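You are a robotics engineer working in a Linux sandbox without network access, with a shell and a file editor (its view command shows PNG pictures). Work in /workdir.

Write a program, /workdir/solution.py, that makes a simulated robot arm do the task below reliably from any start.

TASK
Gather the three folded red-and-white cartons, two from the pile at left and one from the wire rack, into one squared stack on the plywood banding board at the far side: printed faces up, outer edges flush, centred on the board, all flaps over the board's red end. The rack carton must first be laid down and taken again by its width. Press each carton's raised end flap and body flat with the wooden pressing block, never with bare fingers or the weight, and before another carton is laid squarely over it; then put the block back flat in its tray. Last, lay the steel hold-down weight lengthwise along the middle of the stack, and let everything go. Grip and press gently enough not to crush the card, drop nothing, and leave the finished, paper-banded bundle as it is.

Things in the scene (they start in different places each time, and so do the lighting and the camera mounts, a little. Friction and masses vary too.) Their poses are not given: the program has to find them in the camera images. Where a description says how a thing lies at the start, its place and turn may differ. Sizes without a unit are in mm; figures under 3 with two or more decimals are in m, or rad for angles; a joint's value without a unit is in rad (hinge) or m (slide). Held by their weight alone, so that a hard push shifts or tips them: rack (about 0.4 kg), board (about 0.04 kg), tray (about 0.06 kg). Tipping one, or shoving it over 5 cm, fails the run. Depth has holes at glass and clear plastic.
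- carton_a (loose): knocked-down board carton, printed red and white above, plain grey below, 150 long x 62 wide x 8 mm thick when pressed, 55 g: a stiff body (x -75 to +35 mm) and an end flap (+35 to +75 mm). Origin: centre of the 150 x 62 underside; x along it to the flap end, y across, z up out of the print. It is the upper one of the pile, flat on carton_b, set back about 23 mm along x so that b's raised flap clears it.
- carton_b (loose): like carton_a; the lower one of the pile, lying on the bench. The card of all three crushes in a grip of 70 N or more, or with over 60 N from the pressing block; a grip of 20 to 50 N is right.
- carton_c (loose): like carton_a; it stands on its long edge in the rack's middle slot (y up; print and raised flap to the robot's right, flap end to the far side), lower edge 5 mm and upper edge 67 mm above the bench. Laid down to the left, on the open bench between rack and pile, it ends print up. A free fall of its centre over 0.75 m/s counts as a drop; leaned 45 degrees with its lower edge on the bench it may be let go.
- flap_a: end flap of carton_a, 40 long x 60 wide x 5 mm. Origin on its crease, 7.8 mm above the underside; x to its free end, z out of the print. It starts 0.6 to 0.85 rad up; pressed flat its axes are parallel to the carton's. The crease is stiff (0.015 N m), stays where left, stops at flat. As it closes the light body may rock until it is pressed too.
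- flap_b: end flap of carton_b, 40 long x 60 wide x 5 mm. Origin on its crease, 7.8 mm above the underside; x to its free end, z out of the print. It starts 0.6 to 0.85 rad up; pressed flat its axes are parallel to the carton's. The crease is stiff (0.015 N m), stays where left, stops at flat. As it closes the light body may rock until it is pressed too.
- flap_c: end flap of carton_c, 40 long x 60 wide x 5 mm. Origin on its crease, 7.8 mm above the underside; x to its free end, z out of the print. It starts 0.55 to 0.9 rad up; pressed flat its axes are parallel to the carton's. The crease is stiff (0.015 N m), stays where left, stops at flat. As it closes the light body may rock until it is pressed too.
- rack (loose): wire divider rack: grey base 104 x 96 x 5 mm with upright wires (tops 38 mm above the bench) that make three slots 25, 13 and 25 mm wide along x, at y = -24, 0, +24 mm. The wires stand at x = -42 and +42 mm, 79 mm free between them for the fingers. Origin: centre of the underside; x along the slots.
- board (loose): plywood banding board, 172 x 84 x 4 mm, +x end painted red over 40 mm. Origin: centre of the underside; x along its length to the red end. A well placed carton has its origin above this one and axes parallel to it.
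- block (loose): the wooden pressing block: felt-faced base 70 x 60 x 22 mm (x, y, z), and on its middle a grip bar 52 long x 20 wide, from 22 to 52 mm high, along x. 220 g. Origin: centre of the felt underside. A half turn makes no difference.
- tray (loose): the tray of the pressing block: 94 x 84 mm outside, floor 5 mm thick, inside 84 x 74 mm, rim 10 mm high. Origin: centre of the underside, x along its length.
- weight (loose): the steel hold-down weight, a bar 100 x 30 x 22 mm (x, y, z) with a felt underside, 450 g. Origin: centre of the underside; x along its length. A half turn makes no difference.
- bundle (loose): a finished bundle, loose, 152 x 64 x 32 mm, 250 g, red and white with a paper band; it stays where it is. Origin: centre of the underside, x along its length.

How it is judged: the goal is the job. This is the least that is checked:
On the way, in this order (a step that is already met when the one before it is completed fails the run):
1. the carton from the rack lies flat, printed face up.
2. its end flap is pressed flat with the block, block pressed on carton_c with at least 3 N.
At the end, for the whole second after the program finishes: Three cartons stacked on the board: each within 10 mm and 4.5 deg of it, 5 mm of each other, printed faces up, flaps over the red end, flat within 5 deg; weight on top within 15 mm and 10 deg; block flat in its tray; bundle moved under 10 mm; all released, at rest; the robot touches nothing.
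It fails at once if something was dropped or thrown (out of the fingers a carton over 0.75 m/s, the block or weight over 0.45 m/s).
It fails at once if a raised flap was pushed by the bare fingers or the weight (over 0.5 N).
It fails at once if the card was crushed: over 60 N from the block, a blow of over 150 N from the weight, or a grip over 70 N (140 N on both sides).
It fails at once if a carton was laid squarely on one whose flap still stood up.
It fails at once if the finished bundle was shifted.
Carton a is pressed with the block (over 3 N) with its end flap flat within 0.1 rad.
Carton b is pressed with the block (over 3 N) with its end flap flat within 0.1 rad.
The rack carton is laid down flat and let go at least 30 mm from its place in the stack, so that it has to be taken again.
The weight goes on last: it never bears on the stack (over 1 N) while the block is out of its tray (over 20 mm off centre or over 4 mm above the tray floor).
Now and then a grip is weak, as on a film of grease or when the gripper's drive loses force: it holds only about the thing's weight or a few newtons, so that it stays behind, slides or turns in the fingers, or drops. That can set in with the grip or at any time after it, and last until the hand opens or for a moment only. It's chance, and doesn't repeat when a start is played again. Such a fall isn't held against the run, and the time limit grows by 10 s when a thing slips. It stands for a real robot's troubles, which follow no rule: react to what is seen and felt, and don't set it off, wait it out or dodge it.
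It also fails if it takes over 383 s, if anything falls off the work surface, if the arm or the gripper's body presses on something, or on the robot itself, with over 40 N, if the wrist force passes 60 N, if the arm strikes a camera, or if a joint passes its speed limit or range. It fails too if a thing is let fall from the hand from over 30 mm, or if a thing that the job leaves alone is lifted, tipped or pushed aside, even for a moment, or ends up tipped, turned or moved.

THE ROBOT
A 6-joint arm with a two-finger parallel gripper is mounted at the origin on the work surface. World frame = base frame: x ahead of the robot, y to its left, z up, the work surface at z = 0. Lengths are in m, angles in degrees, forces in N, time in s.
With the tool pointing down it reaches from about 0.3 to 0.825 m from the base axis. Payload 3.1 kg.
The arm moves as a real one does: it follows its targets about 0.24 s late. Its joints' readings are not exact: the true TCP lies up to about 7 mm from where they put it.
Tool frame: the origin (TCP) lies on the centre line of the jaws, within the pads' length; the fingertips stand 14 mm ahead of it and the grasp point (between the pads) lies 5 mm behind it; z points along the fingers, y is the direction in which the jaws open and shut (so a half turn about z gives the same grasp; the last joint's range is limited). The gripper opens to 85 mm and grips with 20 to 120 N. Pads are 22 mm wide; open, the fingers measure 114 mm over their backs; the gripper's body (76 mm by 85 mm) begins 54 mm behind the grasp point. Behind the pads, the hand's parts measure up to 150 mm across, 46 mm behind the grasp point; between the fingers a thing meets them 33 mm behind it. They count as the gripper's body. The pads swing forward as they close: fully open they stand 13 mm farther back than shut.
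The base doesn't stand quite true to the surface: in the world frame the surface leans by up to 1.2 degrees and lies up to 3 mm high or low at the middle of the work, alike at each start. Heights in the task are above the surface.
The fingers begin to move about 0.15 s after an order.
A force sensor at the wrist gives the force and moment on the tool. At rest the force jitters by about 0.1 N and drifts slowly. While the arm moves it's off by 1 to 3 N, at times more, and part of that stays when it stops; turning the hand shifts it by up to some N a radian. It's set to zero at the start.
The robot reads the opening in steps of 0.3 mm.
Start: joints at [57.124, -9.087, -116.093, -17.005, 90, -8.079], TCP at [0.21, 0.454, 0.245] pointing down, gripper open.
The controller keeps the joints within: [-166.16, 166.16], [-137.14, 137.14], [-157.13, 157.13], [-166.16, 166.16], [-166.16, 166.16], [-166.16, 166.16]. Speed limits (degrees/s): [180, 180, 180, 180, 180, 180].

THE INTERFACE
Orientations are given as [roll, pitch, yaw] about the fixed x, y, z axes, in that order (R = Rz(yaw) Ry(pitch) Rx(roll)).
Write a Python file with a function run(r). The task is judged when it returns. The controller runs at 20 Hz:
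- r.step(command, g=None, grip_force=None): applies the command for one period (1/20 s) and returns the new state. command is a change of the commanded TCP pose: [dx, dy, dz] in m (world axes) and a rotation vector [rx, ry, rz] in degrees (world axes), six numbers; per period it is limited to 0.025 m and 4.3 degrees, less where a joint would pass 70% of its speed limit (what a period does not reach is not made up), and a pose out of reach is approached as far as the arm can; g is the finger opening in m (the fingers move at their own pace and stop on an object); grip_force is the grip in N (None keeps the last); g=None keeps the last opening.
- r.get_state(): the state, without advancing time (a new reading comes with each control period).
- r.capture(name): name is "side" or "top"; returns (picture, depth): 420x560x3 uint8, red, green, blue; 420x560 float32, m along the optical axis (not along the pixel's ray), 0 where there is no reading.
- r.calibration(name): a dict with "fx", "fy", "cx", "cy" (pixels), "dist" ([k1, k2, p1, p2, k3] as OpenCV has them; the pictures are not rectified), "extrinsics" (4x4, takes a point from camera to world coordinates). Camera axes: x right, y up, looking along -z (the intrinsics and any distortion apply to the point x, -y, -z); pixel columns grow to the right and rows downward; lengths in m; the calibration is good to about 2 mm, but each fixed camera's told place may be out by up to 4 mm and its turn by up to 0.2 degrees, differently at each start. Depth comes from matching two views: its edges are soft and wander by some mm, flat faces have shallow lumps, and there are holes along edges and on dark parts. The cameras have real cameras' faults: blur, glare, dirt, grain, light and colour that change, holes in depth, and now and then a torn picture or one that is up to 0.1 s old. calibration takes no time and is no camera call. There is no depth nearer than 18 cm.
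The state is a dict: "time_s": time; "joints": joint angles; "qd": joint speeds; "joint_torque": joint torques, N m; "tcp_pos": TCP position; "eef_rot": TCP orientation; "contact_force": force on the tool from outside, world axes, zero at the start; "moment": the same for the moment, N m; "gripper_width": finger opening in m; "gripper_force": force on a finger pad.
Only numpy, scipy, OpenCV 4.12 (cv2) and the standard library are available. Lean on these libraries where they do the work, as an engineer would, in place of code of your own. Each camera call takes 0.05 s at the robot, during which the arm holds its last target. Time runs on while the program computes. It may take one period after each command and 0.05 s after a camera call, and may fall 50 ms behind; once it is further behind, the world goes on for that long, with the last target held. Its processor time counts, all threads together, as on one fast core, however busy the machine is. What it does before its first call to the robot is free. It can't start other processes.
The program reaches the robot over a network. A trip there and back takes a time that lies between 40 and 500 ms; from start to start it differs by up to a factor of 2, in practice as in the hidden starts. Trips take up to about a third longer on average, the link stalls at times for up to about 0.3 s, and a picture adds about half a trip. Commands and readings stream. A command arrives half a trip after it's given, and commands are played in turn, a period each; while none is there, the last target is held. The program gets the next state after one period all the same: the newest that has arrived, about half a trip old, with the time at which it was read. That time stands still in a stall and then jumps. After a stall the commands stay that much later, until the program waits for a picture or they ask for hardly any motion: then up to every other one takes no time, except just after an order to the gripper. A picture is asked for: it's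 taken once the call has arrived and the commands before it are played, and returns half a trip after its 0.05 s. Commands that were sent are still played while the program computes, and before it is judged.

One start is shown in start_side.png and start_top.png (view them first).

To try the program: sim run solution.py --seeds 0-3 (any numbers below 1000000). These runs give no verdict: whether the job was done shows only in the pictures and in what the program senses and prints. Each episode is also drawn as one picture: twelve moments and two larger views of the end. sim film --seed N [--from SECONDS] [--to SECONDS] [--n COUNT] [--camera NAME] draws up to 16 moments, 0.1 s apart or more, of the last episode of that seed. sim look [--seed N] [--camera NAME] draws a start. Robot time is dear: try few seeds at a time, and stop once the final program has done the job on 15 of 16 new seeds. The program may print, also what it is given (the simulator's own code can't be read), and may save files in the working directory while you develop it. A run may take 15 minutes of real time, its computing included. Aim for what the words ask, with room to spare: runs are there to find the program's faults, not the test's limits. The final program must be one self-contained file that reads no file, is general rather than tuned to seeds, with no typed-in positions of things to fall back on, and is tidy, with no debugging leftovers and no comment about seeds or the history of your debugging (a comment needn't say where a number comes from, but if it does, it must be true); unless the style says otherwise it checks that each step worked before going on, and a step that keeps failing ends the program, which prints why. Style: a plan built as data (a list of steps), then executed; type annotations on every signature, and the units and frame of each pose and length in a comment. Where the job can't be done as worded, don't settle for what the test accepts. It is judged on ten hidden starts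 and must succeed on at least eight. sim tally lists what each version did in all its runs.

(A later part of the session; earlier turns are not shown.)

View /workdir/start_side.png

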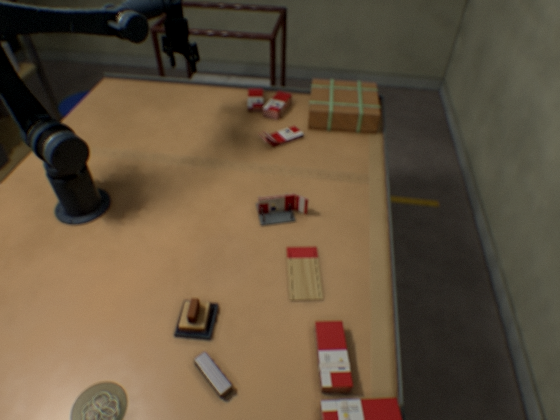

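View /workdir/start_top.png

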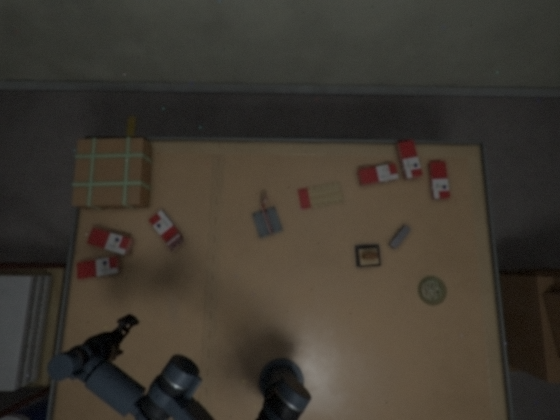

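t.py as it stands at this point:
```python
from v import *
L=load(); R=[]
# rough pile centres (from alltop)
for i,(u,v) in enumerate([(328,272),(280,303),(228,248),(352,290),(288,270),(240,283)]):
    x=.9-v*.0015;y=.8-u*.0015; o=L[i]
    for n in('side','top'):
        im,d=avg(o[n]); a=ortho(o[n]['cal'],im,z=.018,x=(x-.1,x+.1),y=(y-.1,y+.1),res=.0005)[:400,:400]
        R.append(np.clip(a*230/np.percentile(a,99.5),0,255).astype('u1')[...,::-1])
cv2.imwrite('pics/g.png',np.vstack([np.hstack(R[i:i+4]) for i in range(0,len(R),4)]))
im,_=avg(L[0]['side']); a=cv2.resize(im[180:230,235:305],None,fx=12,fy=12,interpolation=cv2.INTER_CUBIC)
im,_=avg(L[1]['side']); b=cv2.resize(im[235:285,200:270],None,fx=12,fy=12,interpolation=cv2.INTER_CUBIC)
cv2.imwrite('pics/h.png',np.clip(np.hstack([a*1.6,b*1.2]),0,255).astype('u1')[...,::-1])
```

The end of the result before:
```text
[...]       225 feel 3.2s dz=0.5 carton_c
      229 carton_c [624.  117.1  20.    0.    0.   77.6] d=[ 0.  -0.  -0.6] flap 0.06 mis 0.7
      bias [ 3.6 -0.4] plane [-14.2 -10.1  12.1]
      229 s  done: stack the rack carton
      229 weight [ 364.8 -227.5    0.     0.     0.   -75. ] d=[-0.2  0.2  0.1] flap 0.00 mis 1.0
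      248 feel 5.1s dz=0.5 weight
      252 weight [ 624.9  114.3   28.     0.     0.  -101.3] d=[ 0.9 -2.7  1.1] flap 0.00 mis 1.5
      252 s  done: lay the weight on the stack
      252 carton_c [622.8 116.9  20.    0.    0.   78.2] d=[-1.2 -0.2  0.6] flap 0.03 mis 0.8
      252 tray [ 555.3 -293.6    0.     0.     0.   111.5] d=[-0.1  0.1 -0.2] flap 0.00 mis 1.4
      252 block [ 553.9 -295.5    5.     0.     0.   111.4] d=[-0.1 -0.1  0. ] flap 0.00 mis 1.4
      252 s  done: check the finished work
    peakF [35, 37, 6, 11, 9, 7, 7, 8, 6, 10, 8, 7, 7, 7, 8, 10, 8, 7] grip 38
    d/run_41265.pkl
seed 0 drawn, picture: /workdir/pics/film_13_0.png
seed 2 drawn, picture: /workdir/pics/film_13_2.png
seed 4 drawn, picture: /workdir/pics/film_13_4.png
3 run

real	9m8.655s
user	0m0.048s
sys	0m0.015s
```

```bash
cd /workdir; cat > rl.py <<'E'
import pickle,glob,numpy as np,cv2,solution as S
U=np.array([1e3]*3+[57.3]*3)
def load(fn):
    G=pickle.load(open(fn,'rb')); G['fr']=sum([pickle.load(open(f,'rb')) for f in sorted(glob.glob(fn+'.*'))],[]); return G
def scene(G,look):
    n,name,things,frames=look
    class R:
        def calibration(s,k): return G['cal'][k]
        def capture(s,k):
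            f=q[k].pop(); return f[0],f[1].astype('f4')/1e4
    q={k:[f for m,f in G['fr'][:n] if m==k] for k in('top','side')}
    sc=S.Scene(R()); sc.things={k:S.Thing(k,p,f) for k,p,f in things}
    for c,f in zip(sc.cameras,frames): c.frame=f
    sc.look(); return sc
E
cat > t.py <<'E'
from rl import *
R=[];np.set_printoptions(suppress=True,linewidth=200,precision=2)
for fn in sorted(glob.glob('d/run_*.pkl')):
  G=load(fn); row=[]
  for name in S.STACK:
    lk=[l for l in G['looks'] if l[1]==name and dict((k,f) for k,p,f in l[2])[name]<.2]
    l=lk[0] if name!='carton_b' else lk[-1]; sc=scene(G,l); t=sc.things[name]
    X,Y=np.meshgrid(np.arange(-.095,.095,.0004),np.arange(.05,-.05,-.0004)); P=S.apply(S.matrix(t.pose),np.dstack([X,Y,X*0+.008]))
    col=[]
    for c in sc.cameras:
      uv=c.project(P).astype('f4'); im=cv2.remap(c.colour,uv[...,0],uv[...,1],cv2.INTER_CUBIC); im=np.clip(im*235/np.percentile(im,99),0,255).astype('u1')[...,::-1].copy()
      for x in(-75,-45,3,35,43,65,75): cv2.line(im,(int((x+95)*2.5),30),(int((x+95)*2.5),70),(0,255,0))
      for y in(31,11,-31): cv2.line(im,(30,int((50-y)*2.5)),(90,int((50-y)*2.5)),(0,255,0))
      col.append(im)
      h=cv2.remap(c.cloud()[...,2].astype('f4'),uv[...,0],uv[...,1],cv2.INTER_LINEAR)[75:175]
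      print(name,c.name,round(t.flap,2),round(S.refine(t,sc.others(name),[c]).flap,2),(np.nanmean(h,0)[25::25]-t.pose[2])*1e3)
    row.append(np.vstack(col))
  R.append(np.hstack(row))
cv2.imwrite('pics/g.png',np.vstack(R))
E
python3 t.py
```

View /workdir/pics/g.png

```text
carton_a top 0.08 0.11 [ 0.37  5.73  8.12  7.89  8.37  9.28  8.25  7.65  8.4   7.36  8.14  8.12  8.33 10.01  9.2   9.56  4.08 -1.83]
carton_a side 0.08 0.08 [ 0.92  6.41  9.02  8.62  7.89  7.74  8.25  8.23  8.79  8.32  8.98  8.93  7.98  7.18  6.94  7.2   2.29 -3.89]
carton_b top 0.06 0.09 [ -8.97   3.76   7.79   6.92   6.71   7.31   7.23   7.67   7.88   6.51   7.04   8.18   7.25   8.79   9.79   8.92  -2.51 -11.25]
carton_b side 0.06 0.06 [ -3.23   6.46   8.2    7.83   7.96   7.8    7.88   8.69   8.68   8.97   9.29   9.03   7.91   7.72   8.32   7.82  -2.24 -11.15]
carton_c top 0.02 0.04 [-0.74  4.79  9.04  9.64  8.58  9.27  9.11  8.45  8.32  7.16  7.19  7.86  6.01  7.2   8.66  8.37  4.55 -0.48]
carton_c side 0.02 0.0 [-0.14  7.5   8.89  8.91  7.75  7.83  7.97  8.43  8.12  8.58  8.5   9.03  9.11  9.03  8.91  8.78  6.53  0.04]
carton_a top 0.08 0.01 [-2.36  5.49  7.29  9.12 10.51 10.58  8.17  8.51  8.5   9.24 10.29  8.92  7.71  8.35  7.84  8.34  1.21 -2.29]
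carton_a side 0.08 0.08 [ 1.44  7.68  7.63  7.56  7.87  8.22  8.94  9.29  9.93  9.04  8.5   8.55  9.21  9.3  10.03  9.71  6.16 -2.27]
carton_b top 0.05 -0.01 [-11.39   2.62   7.76   8.92   9.87   9.75   9.25   8.83   9.     8.05   8.75   9.06   7.82   9.35   8.84   8.62  -6.08 -11.03]
carton_b side 0.05 0.05 [ -0.17   7.39   7.16   7.13   7.01   7.81   8.63   8.39   8.32   7.81   8.34   8.55   8.68   9.64   9.74   9.07  -1.   -12.16]
carton_c top -0.04 -0.01 [ 0.33  6.79 10.18 10.33  9.46  9.48  8.59  7.73  6.54  7.07  8.33  7.54  6.06  7.75  7.69  8.96  2.56 -0.32]
carton_c side -0.04 -0.05 [ 1.79  7.71  9.66  8.25  8.37  7.94  8.98  9.02  9.83  8.1   7.72  7.74  6.33  8.25  8.52  7.37 -0.78 -1.42]
carton_a top 0.09 -0.01 [-1.81  5.22  6.61  6.37  7.63  8.15  7.91  8.56  9.53  9.43  8.93  8.04  7.25  8.09  7.21  7.19  0.76 -4.68]
carton_a side 0.09 0.08 [ 0.15  6.42  8.82  8.73  8.65  9.81  9.56  8.94  8.42  8.43  8.9   9.32  8.3   8.09  7.59  7.63 -0.07 -4.41]
carton_b top 0.01 -0.02 [-0.46  4.62  8.94  8.75  9.94 10.43  9.75  8.61  9.55  9.48  8.74  8.61  6.96  7.37  7.44  8.15  1.87  1.36]
carton_b side 0.01 0.03 [ 0.94  4.36  8.22  7.18  7.49  7.19  7.78  8.39  9.16  9.54  9.32  9.    8.5   9.08  9.08  8.91  4.12 -0.65]
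carton_c top 0.03 0.08 [1.12 6.21 9.41 8.84 9.1  9.62 8.07 7.98 9.53 8.91 8.49 7.69 7.8  8.08 8.26 9.36 7.27 1.51]
carton_c side 0.03 0.02 [ 0.59  5.85  8.19  7.45  8.    9.87 10.42  9.31  9.09  8.4   8.74  8.68  8.24  8.36  8.21  8.13  2.61 -0.12]
```

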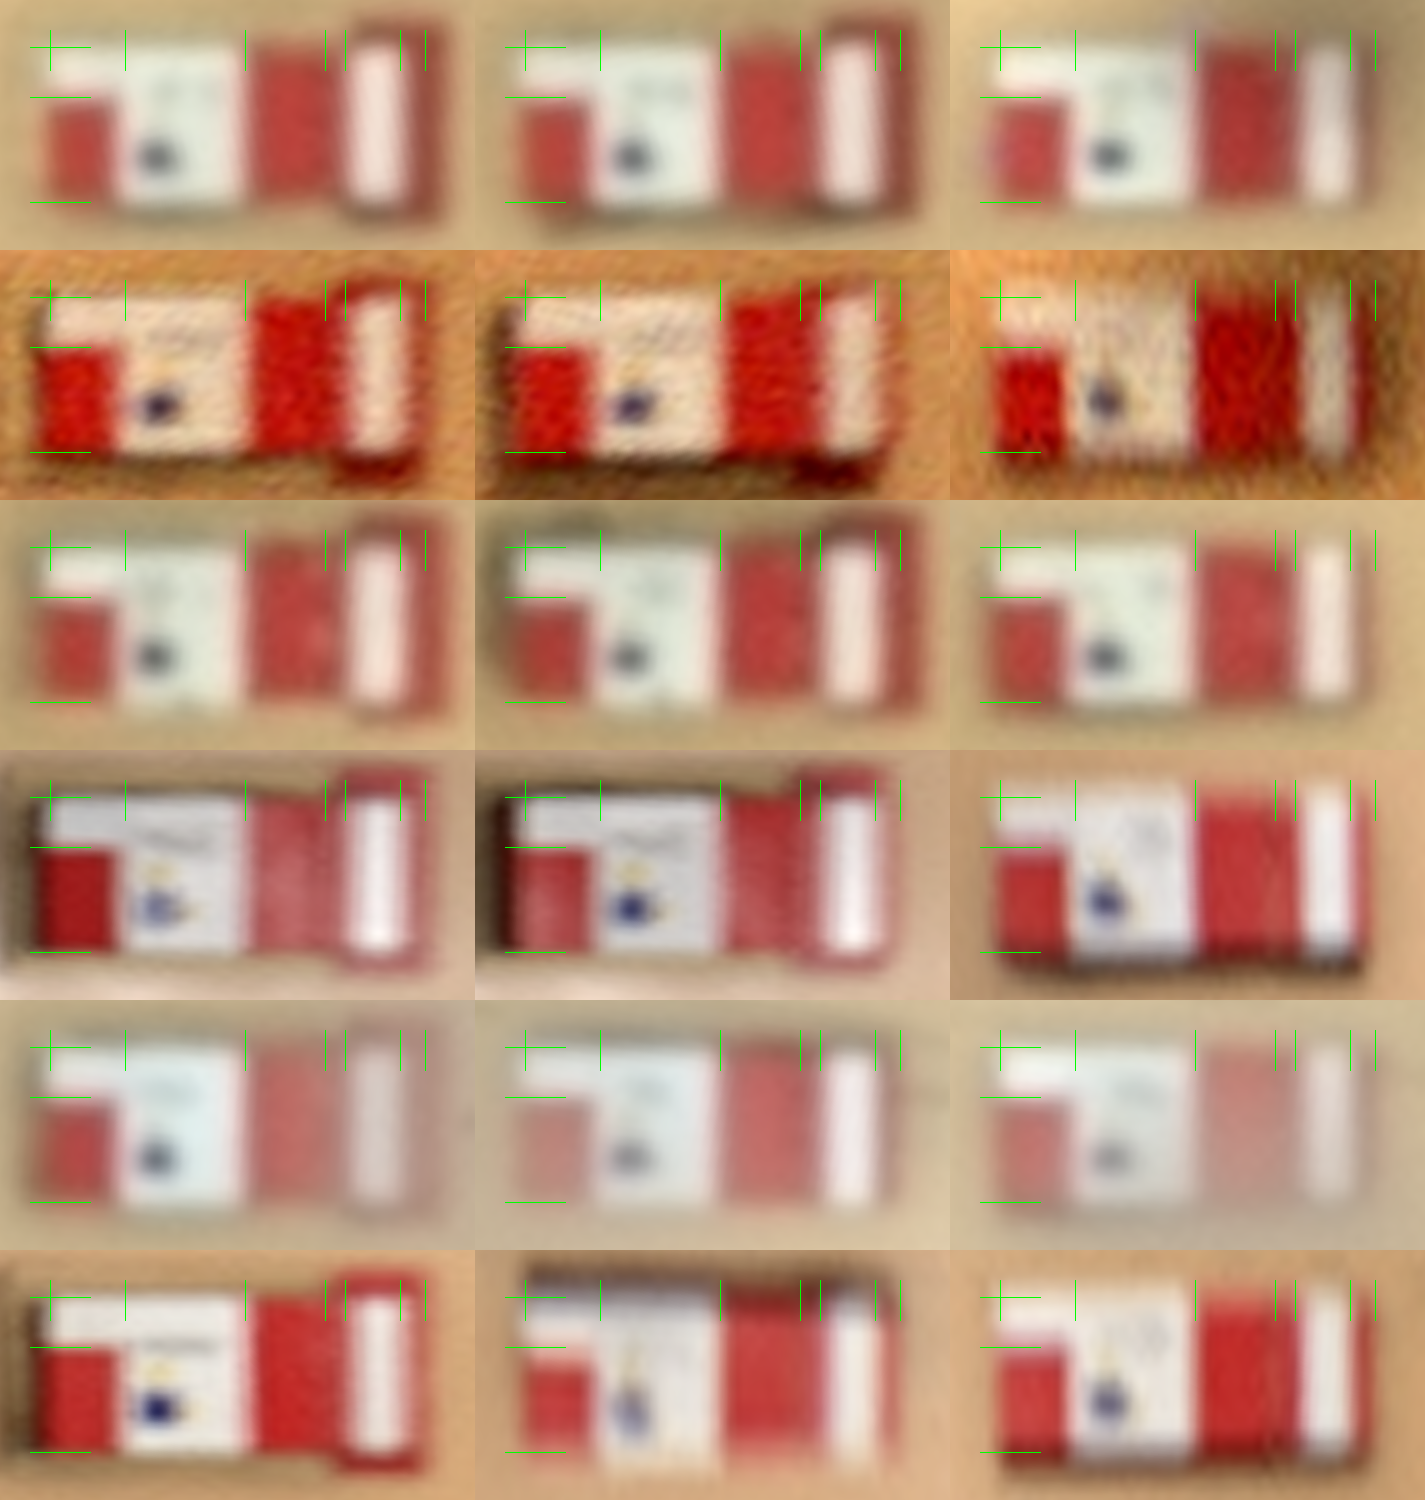

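```bash
cd /workdir; cat > t.py <<'E'
from rl import *
from scipy.optimize import least_squares
from scipy.sparse import lil_matrix
np.set_printoptions(suppress=True,linewidth=200,precision=2)
SM=[]
for fn in sorted(glob.glob('d/run_*.pkl')):
  G=load(fn)
  for name in S.STACK:
    lk=[l for l in G['looks'] if l[1]==name and dict((k,f) for k,p,f in l[2])[name]<.2]
    sc=scene(G,lk[0]); t=sc.things[name]
    for c in sc.cameras: SM.append((S.Thing(name,t.pose,0.),S.Window(c,t,sc.others(name))))
def setp(p):
    p=p*1e-3
    object.__setattr__(S.CARTON,'red',((-.075,p[0],-.031,p[1]),(p[2],.035,-.031,.031)))
    object.__setattr__(S.CARTON,'blue',((p[3]-.006,p[3]+.006,p[4]-.006,p[4]+.006),))
    object.__setattr__(S.FLAP,'red',((0,p[5],-.03,.03),(p[6],.04,-.03,.03)))
    return p[7:9]*1e3
def res(p,i,d):
    b=setp(p); t,w=SM[i]; S.BLUR=b[i%2]
    return w.residuals(S.Thing(t.name,t.pose+np.array([d[0],d[1],0,0,0,d[2]*20])*1e-3,0.),True)
p=np.array([-45,11,3,-31,-11,8,30,1.,1.]); D=np.zeros((len(SM),3))
for it in range(10):
    n=9+D.size; H=np.eye(n)*1e-3; g=np.zeros(n); cost=0
    for i in range(len(SM)):
        r=res(p,i,D[i]); J=np.array([(res(p+e,i,D[i])-r)/.05 for e in np.eye(9)*.05]+[(res(p,i,D[i]+e)-r)/.05 for e in np.eye(3)*.05]).T
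        w=1/np.sqrt(1+r*r); ix=np.r_[0:9,9+3*i:12+3*i]; H[np.ix_(ix,ix)]+=J.T@(J*w[:,None]); g[ix]+=J.T@(w*r); cost+=(np.sqrt(1+r*r)-1).sum()
    s=-np.linalg.solve(H,g); p+=s[:9]; D+=s[9:].reshape(-1,3); print(round(cost),p)
print(D.reshape(-1,6))
E
OMP_NUM_THREADS=1 python3 t.py
```

```text
35313 [-46.19  10.57   3.86 -30.43 -11.86  10.91  31.62   1.5    1.2 ]
23004 [-46.29  10.55   4.63 -29.86 -11.92  12.22  32.29   1.66   1.21]
21490 [-46.24  10.54   4.92 -29.61 -11.89  12.58  32.52   1.69   1.21]
21379 [-46.21  10.54   5.03 -29.53 -11.88  12.7   32.6    1.69   1.21]
21368 [-46.19  10.53   5.07 -29.5  -11.88  12.73  32.64   1.69   1.21]
21366 [-46.18  10.53   5.08 -29.49 -11.88  12.75  32.65   1.69   1.21]
21366 [-46.18  10.53   5.09 -29.48 -11.88  12.75  32.66   1.69   1.21]
21366 [-46.18  10.53   5.09 -29.48 -11.88  12.75  32.66   1.69   1.21]
21366 [-46.18  10.53   5.09 -29.48 -11.88  12.75  32.66   1.69   1.21]
21366 [-46.18  10.53   5.09 -29.48 -11.88  12.76  32.66   1.69   1.21]
[[-0.57 -2.22  0.03 -0.5  -1.32 -0.11]
 [-1.95 -0.79 -0.01 -2.08 -0.57 -0.07]
 [-1.54 -0.23 -0.   -2.05 -0.05  0.15]
 [ 0.19 -2.31  0.09  0.16 -1.19 -0.18]
 [ 0.98  1.05 -0.12  2.13  0.53  0.26]
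 [-2.39  0.09  0.29 -1.71 -0.12 -0.05]
 [ 0.41 -2.27 -0.02 -0.11 -0.92 -0.14]
 [ 2.8   0.07 -0.49  1.81  0.27  0.28]
 [-1.49  1.86  1.22 -1.92 -0.15  0.14]]
```

```bash
cd /workdir; cat > t.py <<'E'
from rl import *
np.set_printoptions(suppress=True,linewidth=200,precision=1)
G=pickle.load(open('d/run_42166.pkl','rb'))
for p,s,o,h in G['log'][::4]:
    if 46<s['time_s']<75 : print(round(s['time_s'],1),p[:3]*1e3,s['tcp_pos'][2].round(4),s['contact_force'],round(o*1e3),round(s['gripper_width']*1e3,1),round(s['gripper_force'],1))
E
python3 t.py
```

```text
46.1 [534.4 460.3   4.6] 0.0138 [-0.3 -0.4  0.1] 72 81.1 0.0
46.3 [534.4 460.3   4.6] 0.0136 [-0.2 -0.4 -0.1] 63 81.1 0.0
46.5 [534.4 460.3   4.6] 0.0135 [-0.3 -0.3  0. ] 0 81.1 0.0
46.7 [534.4 460.3   4.6] 0.0135 [-0.2 -0.3  0. ] 0 72.9 0.0
46.9 [534.4 460.3   4.6] 0.0136 [-0.6 -0.1  0.3] 0 65.2 0.0
47.1 [534.4 460.3   4.6] 0.0141 [-1.  -1.3  3.8] 0 60.3 36.9
47.3 [534.4 460.3  10.4] 0.0141 [-0.8 -1.2  3.6] 0 60.3 36.9
47.5 [534.4 460.3  29.5] 0.0141 [-1.  -1.3  3.7] 0 60.3 36.9
47.7 [534.4 460.3  43.5] 0.014 [-0.9 -1.3  3.7] 0 60.3 36.9
47.9 [536.2 458.1  44.2] 0.014 [1.8 1.2 4.7] 0 60.3 37.2
48.1 [544.  448.6  44.2] 0.0237 [ 0.5 -1.7  0.1] 0 60.3 37.9
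48.3 [557.2 431.4  44.2] 0.0384 [-0.5  0.1 -0.6] 0 60.3 37.9
48.5 [574.7 406.9  44.2] 0.05 [-0.2 -0.3 -0.2] 0 60.3 37.9
48.7 [595.  375.4  44.2] 0.0519 [-0.1  0.6 -1.1] 0 60.3 37.9
48.9 [616.3 337.9  44.2] 0.0529 [-0.3  0.6 -1.2] 0 60.3 37.9
49.1 [636.8 295.4  44.2] 0.0537 [-1.   0.2  0.7] 0 60.3 37.9
49.3 [655.2 249.6  44.2] 0.0546 [-1.   0.3 -0.1] 0 60.3 37.9
49.5 [670.4 202.5  44.2] 0.0561 [ 0.5 -1.5 -2.6] 0 60.3 37.9
49.7 [681.9 156.1  44.2] 0.0568 [ 1.   0.4 -0.4] 0 60.3 37.9
49.9 [689.6 112.7  44.2] 0.0567 [-1.9 -0.5 -0.3] 0 60.3 37.9
50.1 [694.2  74.3  44.2] 0.0567 [-1.6 -2.1 -2.3] 0 60.3 37.9
50.3 [696.3  42.6  44.2] 0.0573 [-2.4 -1.8  1.3] 0 60.3 37.9
50.5 [697.   18.9  44.2] 0.0575 [-0.3  0.4 -0.7] 0 60.3 37.9
50.7 [696.9   4.4  44.2] 0.0581 [-0.1 -0.3 -1. ] 0 60.3 37.9
50.9 [696.9  -0.6  44.2] 0.0584 [-1.6 -0.6 -0.4] 0 60.3 37.9
51.1 [696.9  -0.6  34.6] 0.0587 [-1.4  0.9 -1.9] 0 60.3 37.9
51.3 [696.9  -0.6  15.2] 0.0587 [-1.6 -0.2 -0.4] 0 60.3 37.9
51.5 [696.9  -0.6   5.6] 0.0569 [-2.   0.4 -0.9] 0 60.3 37.9
51.7 [696.9  -0.6   5.6] 0.0572 [-2.2 -0.1  0.2] 0 60.3 37.9
51.9 [696.9  -0.6   5.6] 0.0426 [-2.1  0.6  0.7] 0 60.3 37.9
52.1 [696.9  -0.6   5.6] 0.0248 [-0.5 -0.1 -0.9] 0 60.3 37.9
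52.3 [696.9  -0.6   5.6] 0.0195 [-1.9  0.1 -0.7] 0 60.3 37.9
52.5 [696.9  -0.6   5.6] 0.0182 [-1.7  0.3 -0.5] 0 60.3 37.9
52.7 [696.9  -0.6   4.4] 0.0179 [-1.8  0.2 -0.5] 0 60.3 37.9
52.9 [696.9  -0.6   2.8] 0.0178 [-1.7  0.2 -0.5] 0 60.3 37.9
53.1 [696.9  -0.6   1.8] 0.0178 [-1.7  0.1 -0.6] 0 60.3 37.9
53.3 [696.9  -0.6   1.5] 0.0173 [-1.9  0.2 -0.5] 0 60.3 37.9
53.5 [696.9  -0.6   0.6] 0.0162 [-1.8  0.2 -0.8] 0 60.3 37.9
53.7 [696.9  -0.6  -0.9] 0.0148 [-1.7  0.4 -0.5] 0 60.3 37.9
53.9 [696.9  -0.6  -1.2] 0.0139 [-1.7  0.6 -0.4] 0 60.3 37.9
54.1 [696.9  -0.6  -1.2] 0.0131 [-1.7  0.3 -0.4] 0 60.3 37.9
54.3 [696.9  -0.6   0.3] 0.0129 [-3.4  0.2  3.9] 0 60.3 38.3
54.5 [696.9  -0.6   0.3] 0.0128 [-4.5  0.6  7.3] 70 60.3 38.6
54.7 [696.9  -0.6   0.3] 0.0127 [-4.4  0.4  7.7] 79 60.3 38.7
54.9 [696.9  -0.6   0.3] 0.0127 [-4.5  0.6  7.6] 81 60.3 38.7
55.1 [696.9  -0.6   0.3] 0.0117 [-2.2 -0.  -0.7] 81 69.1 0.0
55.3 [696.9  -0.6   0.3] 0.0113 [-1.9  0.1  0.3] 81 78.6 0.0
55.4 [696.9  -0.6  18.1] 0.011 [-1.9  0.5 -0.9] 81 81.1 0.0
55.7 [696.9  -0.6  58.2] 0.0113 [-1.8  0.4 -0.1] 81 81.1 0.0
55.9 [696.9  -0.6  90.3] 0.0109 [-1.7  0.3  0.1] 81 81.1 0.0
56.1 [695.7   1.3  95.2] 0.0161 [-1.2 -0.4  0.2] 81 81.1 0.0
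56.3 [685.8  15.7  96.5] 0.0372 [-3.5 -0.3 -1.3] 81 81.1 0.0
56.5 [666.3  42.8  99.1] 0.072 [-0.6  0.2  0.1] 81 81.1 0.0
56.7 [637.1  79.  102.8] 0.0961 [-2.   0.4  0.7] 81 81.1 0.0
56.9 [599.3 120.1 107.5] 0.1059 [-0.7  0.6 -2.3] 81 81.1 0.0
57.1 [554.3 161.7 112.9] 0.1084 [-1.1  0.4 -0.2] 81 81.1 0.0
57.3 [504.6 200.  118.7] 0.1107 [-1.6 -0.9 -0.8] 81 81.1 0.0
57.5 [453.2 232.4 124.8] 0.1154 [-2.4  1.3  2.2] 81 81.1 0.0
57.6 [403.2 257.6 130.7] 0.1187 [-1.9  0.2  1.3] 81 81.1 0.0
57.9 [357.4 275.6 136.2] 0.1258 [-2.1 -1.9  0.2] 81 81.1 0.0
58.1 [318.2 287.4 141.1] 0.1325 [-1.1  1.2 -1.9] 81 81.1 0.0
58.3 [287.1 294.4 145.1] 0.1403 [-0.6  1.3  0.5] 81 81.1 0.0
58.5 [265.1 298.1 148. ] 0.147 [-1.2 -0.9  0.9] 81 81.1 0.0
58.7 [252.8 299.7 149.6] 0.1527 [-3.1  0.6  0.8] 81 81.1 0.0
62.1 [252.6 301.6 150. ] 0.1629 [-1.  -0.5 -0. ] 81 81.1 0.0
62.3 [260.  300.7 149. ] 0.1629 [-1.  -0.5 -0.1] 81 81.1 0.0
62.5 [277.2 298.2 146.7] 0.1629 [-0.9 -0.4  0. ] 81 81.1 0.0
62.7 [303.7 293.  143.2] 0.1629 [-0.9 -0.5 -0. ] 81 81.1 0.0
62.9 [339.  283.9 138.8] 0.1602 [-1.2 -0.1 -0. ] 81 81.1 0.0
63.1 [381.6 269.2 133.5] 0.159 [-0.8 -0.5  0.8] 81 81.1 0.0
63.3 [429.7 247.9 127.8] 0.1572 [-2.2 -1.1 -0.9] 81 81.1 0.0
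63.5 [480.7 219.3 121.7] 0.1541 [-1.5 -1.6  0.7] 81 81.1 0.0
63.7 [531.6 184.1 115.7] 0.1493 [-0.4  0.7  0.9] 81 81.1 0.0
63.9 [579.3 144.1 110.1] 0.1441 [-2.2  1.8  0.7] 81 81.1 0.0
64.1 [621.  102.7 105. ] 0.1389 [-1.9 -1.9  0.3] 81 81.1 0.0
64.3 [654.7  63.9 100.8] 0.1321 [ 0.1  0.8 -1.4] 81 81.1 0.0
64.5 [679.2  32.1  97.6] 0.1253 [-1.1  0.  -0.5] 81 81.1 0.0
64.7 [694.   11.2  95.7] 0.1224 [-0.2  0.6  0.3] 81 81.1 0.0
64.9 [698.9   4.   95. ] 0.1163 [-1.4 -0.   1.2] 81 81.1 0.0
65.1 [698.9   4.   88.7] 0.1115 [-1.5 -0.3 -0.9] 81 81.1 0.0
65.3 [698.9   4.   71.4] 0.1082 [-2.6  0.3 -0.2] 81 81.1 0.0
65.5 [698.9   4.   47.8] 0.1069 [-1.7  0.1 -0.2] 81 81.1 0.0
65.7 [698.9   4.   24.2] 0.1054 [-1.7  0.3  0.4] 81 81.1 0.0
65.9 [698.9   4.    6.9] 0.0971 [-1.1 -0.1  0.8] 81 81.1 0.0
66.1 [698.9   4.    0.6] 0.0747 [-1.8  1.1 -0.9] 81 81.1 0.0
66.3 [698.9   4.    0.6] 0.0516 [-1.4  0.9  0.1] 81 81.1 0.0
66.5 [698.9   4.    0.6] 0.0329 [-2.1  0.2 -1. ] 81 81.1 0.0
66.7 [698.9   4.    0.6] 0.0178 [-1.1  0.2 -0.4] 81 81.1 0.0
66.9 [698.9   4.    0.6] 0.014 [-1.9  0.3 -0.1] 81 81.1 0.0
67.1 [698.9   4.    0.6] 0.0132 [-1.8  0.4 -0.1] 76 81.1 0.0
67.3 [698.9   4.    0.6] 0.0129 [-1.6  0.3  0. ] 67 81.1 0.0
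67.5 [698.9   4.    0.6] 0.0128 [-1.8  0.4 -0.1] 58 81.1 0.0
67.7 [698.9   4.    0.6] 0.0127 [-1.7  0.3 -0. ] 0 78.6 0.0
67.9 [698.9   4.    0.6] 0.0128 [-1.7  0.5  0. ] 0 69.9 0.0
68.1 [698.9   4.    0.6] 0.0129 [-2.8  0.8  3.6] 0 61.2 16.3
68.3 [698.9   4.    0.6] 0.0132 [-3.2  0.6  3.8] 0 60.3 36.8
68.5 [698.9   4.   11.1] 0.0132 [-3.2  0.6  3.9] 0 60.3 36.8
68.7 [697.8   1.3  14.6] 0.0132 [-3.2  0.5  3.8] 0 60.3 36.8
68.9 [696.8  -1.3  11.4] 0.0132 [-3.1  0.6  3.9] 0 60.3 36.8
69.1 [696.8  -1.3   5.6] 0.0135 [-2.   0.7 -1.2] 0 60.1 37.8
69.3 [696.8  -1.3   5.6] 0.0209 [-2.1  0.8  0.2] 0 60.1 37.8
69.5 [696.8  -1.3   5.6] 0.0241 [-2.1  0.6 -0.8] 0 60.1 37.8
69.7 [696.8  -1.3   5.6] 0.0244 [-2.1  0.1  0.1] 0 60.1 37.8
69.9 [696.8  -1.3   5.6] 0.0205 [-1.5  0.5 -1.3] 0 60.1 37.8
70.1 [696.8  -1.3   5.6] 0.0186 [-1.8  0.4 -0.5] 0 60.1 37.8
70.3 [696.8  -1.3   4.8] 0.0179 [-1.8  0.4 -0.4] 0 60.1 37.8
70.5 [696.8  -1.3   3.2] 0.0178 [-1.7  0.3 -0.5] 0 60.1 37.8
70.7 [696.8  -1.3   1.7] 0.0178 [-1.7  0.3 -0.4] 0 60.1 37.8
70.9 [696.8  -1.3   1.6] 0.0174 [-1.8  0.1 -0.2] 0 60.1 37.8
71.1 [696.8  -1.3   0.4] 0.0161 [-1.7  0.2 -0.7] 0 60.1 37.8
71.3 [696.8  -1.3  -0.7] 0.015 [-1.7  0.2 -0.4] 0 60.1 37.8
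71.5 [696.8  -1.3  -1.2] 0.0144 [-2.   0.6 -0.5] 0 61.7 6.4
71.7 [696.8  -1.3  -1.2] 0.0134 [-2.2  0.4  0.8] 0 61.7 5.2
71.9 [696.8  -1.3  -1.7] 0.0121 [-1.4  0.5  0.5] 0 61.7 5.2
72.1 [696.8  -1.3  -2.7] 0.0113 [-1.2  0.4  0.7] 0 61.7 5.2
72.3 [696.8  -1.3  -3. ] 0.011 [-1.1  0.4  0.9] 0 61.7 5.2
72.5 [696.8  -1.3  -3.1] 0.0109 [-1.4  0.6  0.9] 0 61.7 5.2
72.7 [696.8  -1.3  -3.7] 0.0104 [-2.2  0.5  2.7] 0 61.7 5.6
72.9 [696.8  -1.3  -2.3] 0.0103 [-2.3  0.3  4.8] 69 62.0 5.3
73.1 [696.8  -1.3  -2.3] 0.0102 [-2.3  0.5  6.1] 79 62.0 5.3
73.3 [696.8  -1.3  -2.3] 0.0102 [-2.1  0.5  6.5] 81 62.0 5.2
73.5 [696.8  -1.3  -2.3] 0.009 [-1.8  0.4 -0.5] 81 68.8 0.0
73.7 [696.8  -1.3  -2.3] 0.0094 [-1.9 -0.3  0. ] 81 79.2 0.0
73.9 [696.8  -1.3  16. ] 0.009 [-1.9  0.3 -0.2] 81 81.1 0.0
74.1 [696.8  -1.3  57.2] 0.009 [-1.9  0.2  0.2] 81 81.1 0.0
74.3 [696.8  -1.3  90.2] 0.009 [-1.8  0.6  0.1] 81 81.1 0.0
74.5 [695.5   0.6  95.2] 0.0137 [-2.   0.5 -1.5] 81 81.1 0.0
74.7 [685.8  15.1  96.5] 0.0412 [-2.7  0.3 -0.1] 81 81.1 0.0
74.9 [666.2  42.1  99.1] 0.0759 [-1.8  0.9  0.6] 81 81.1 0.0
```

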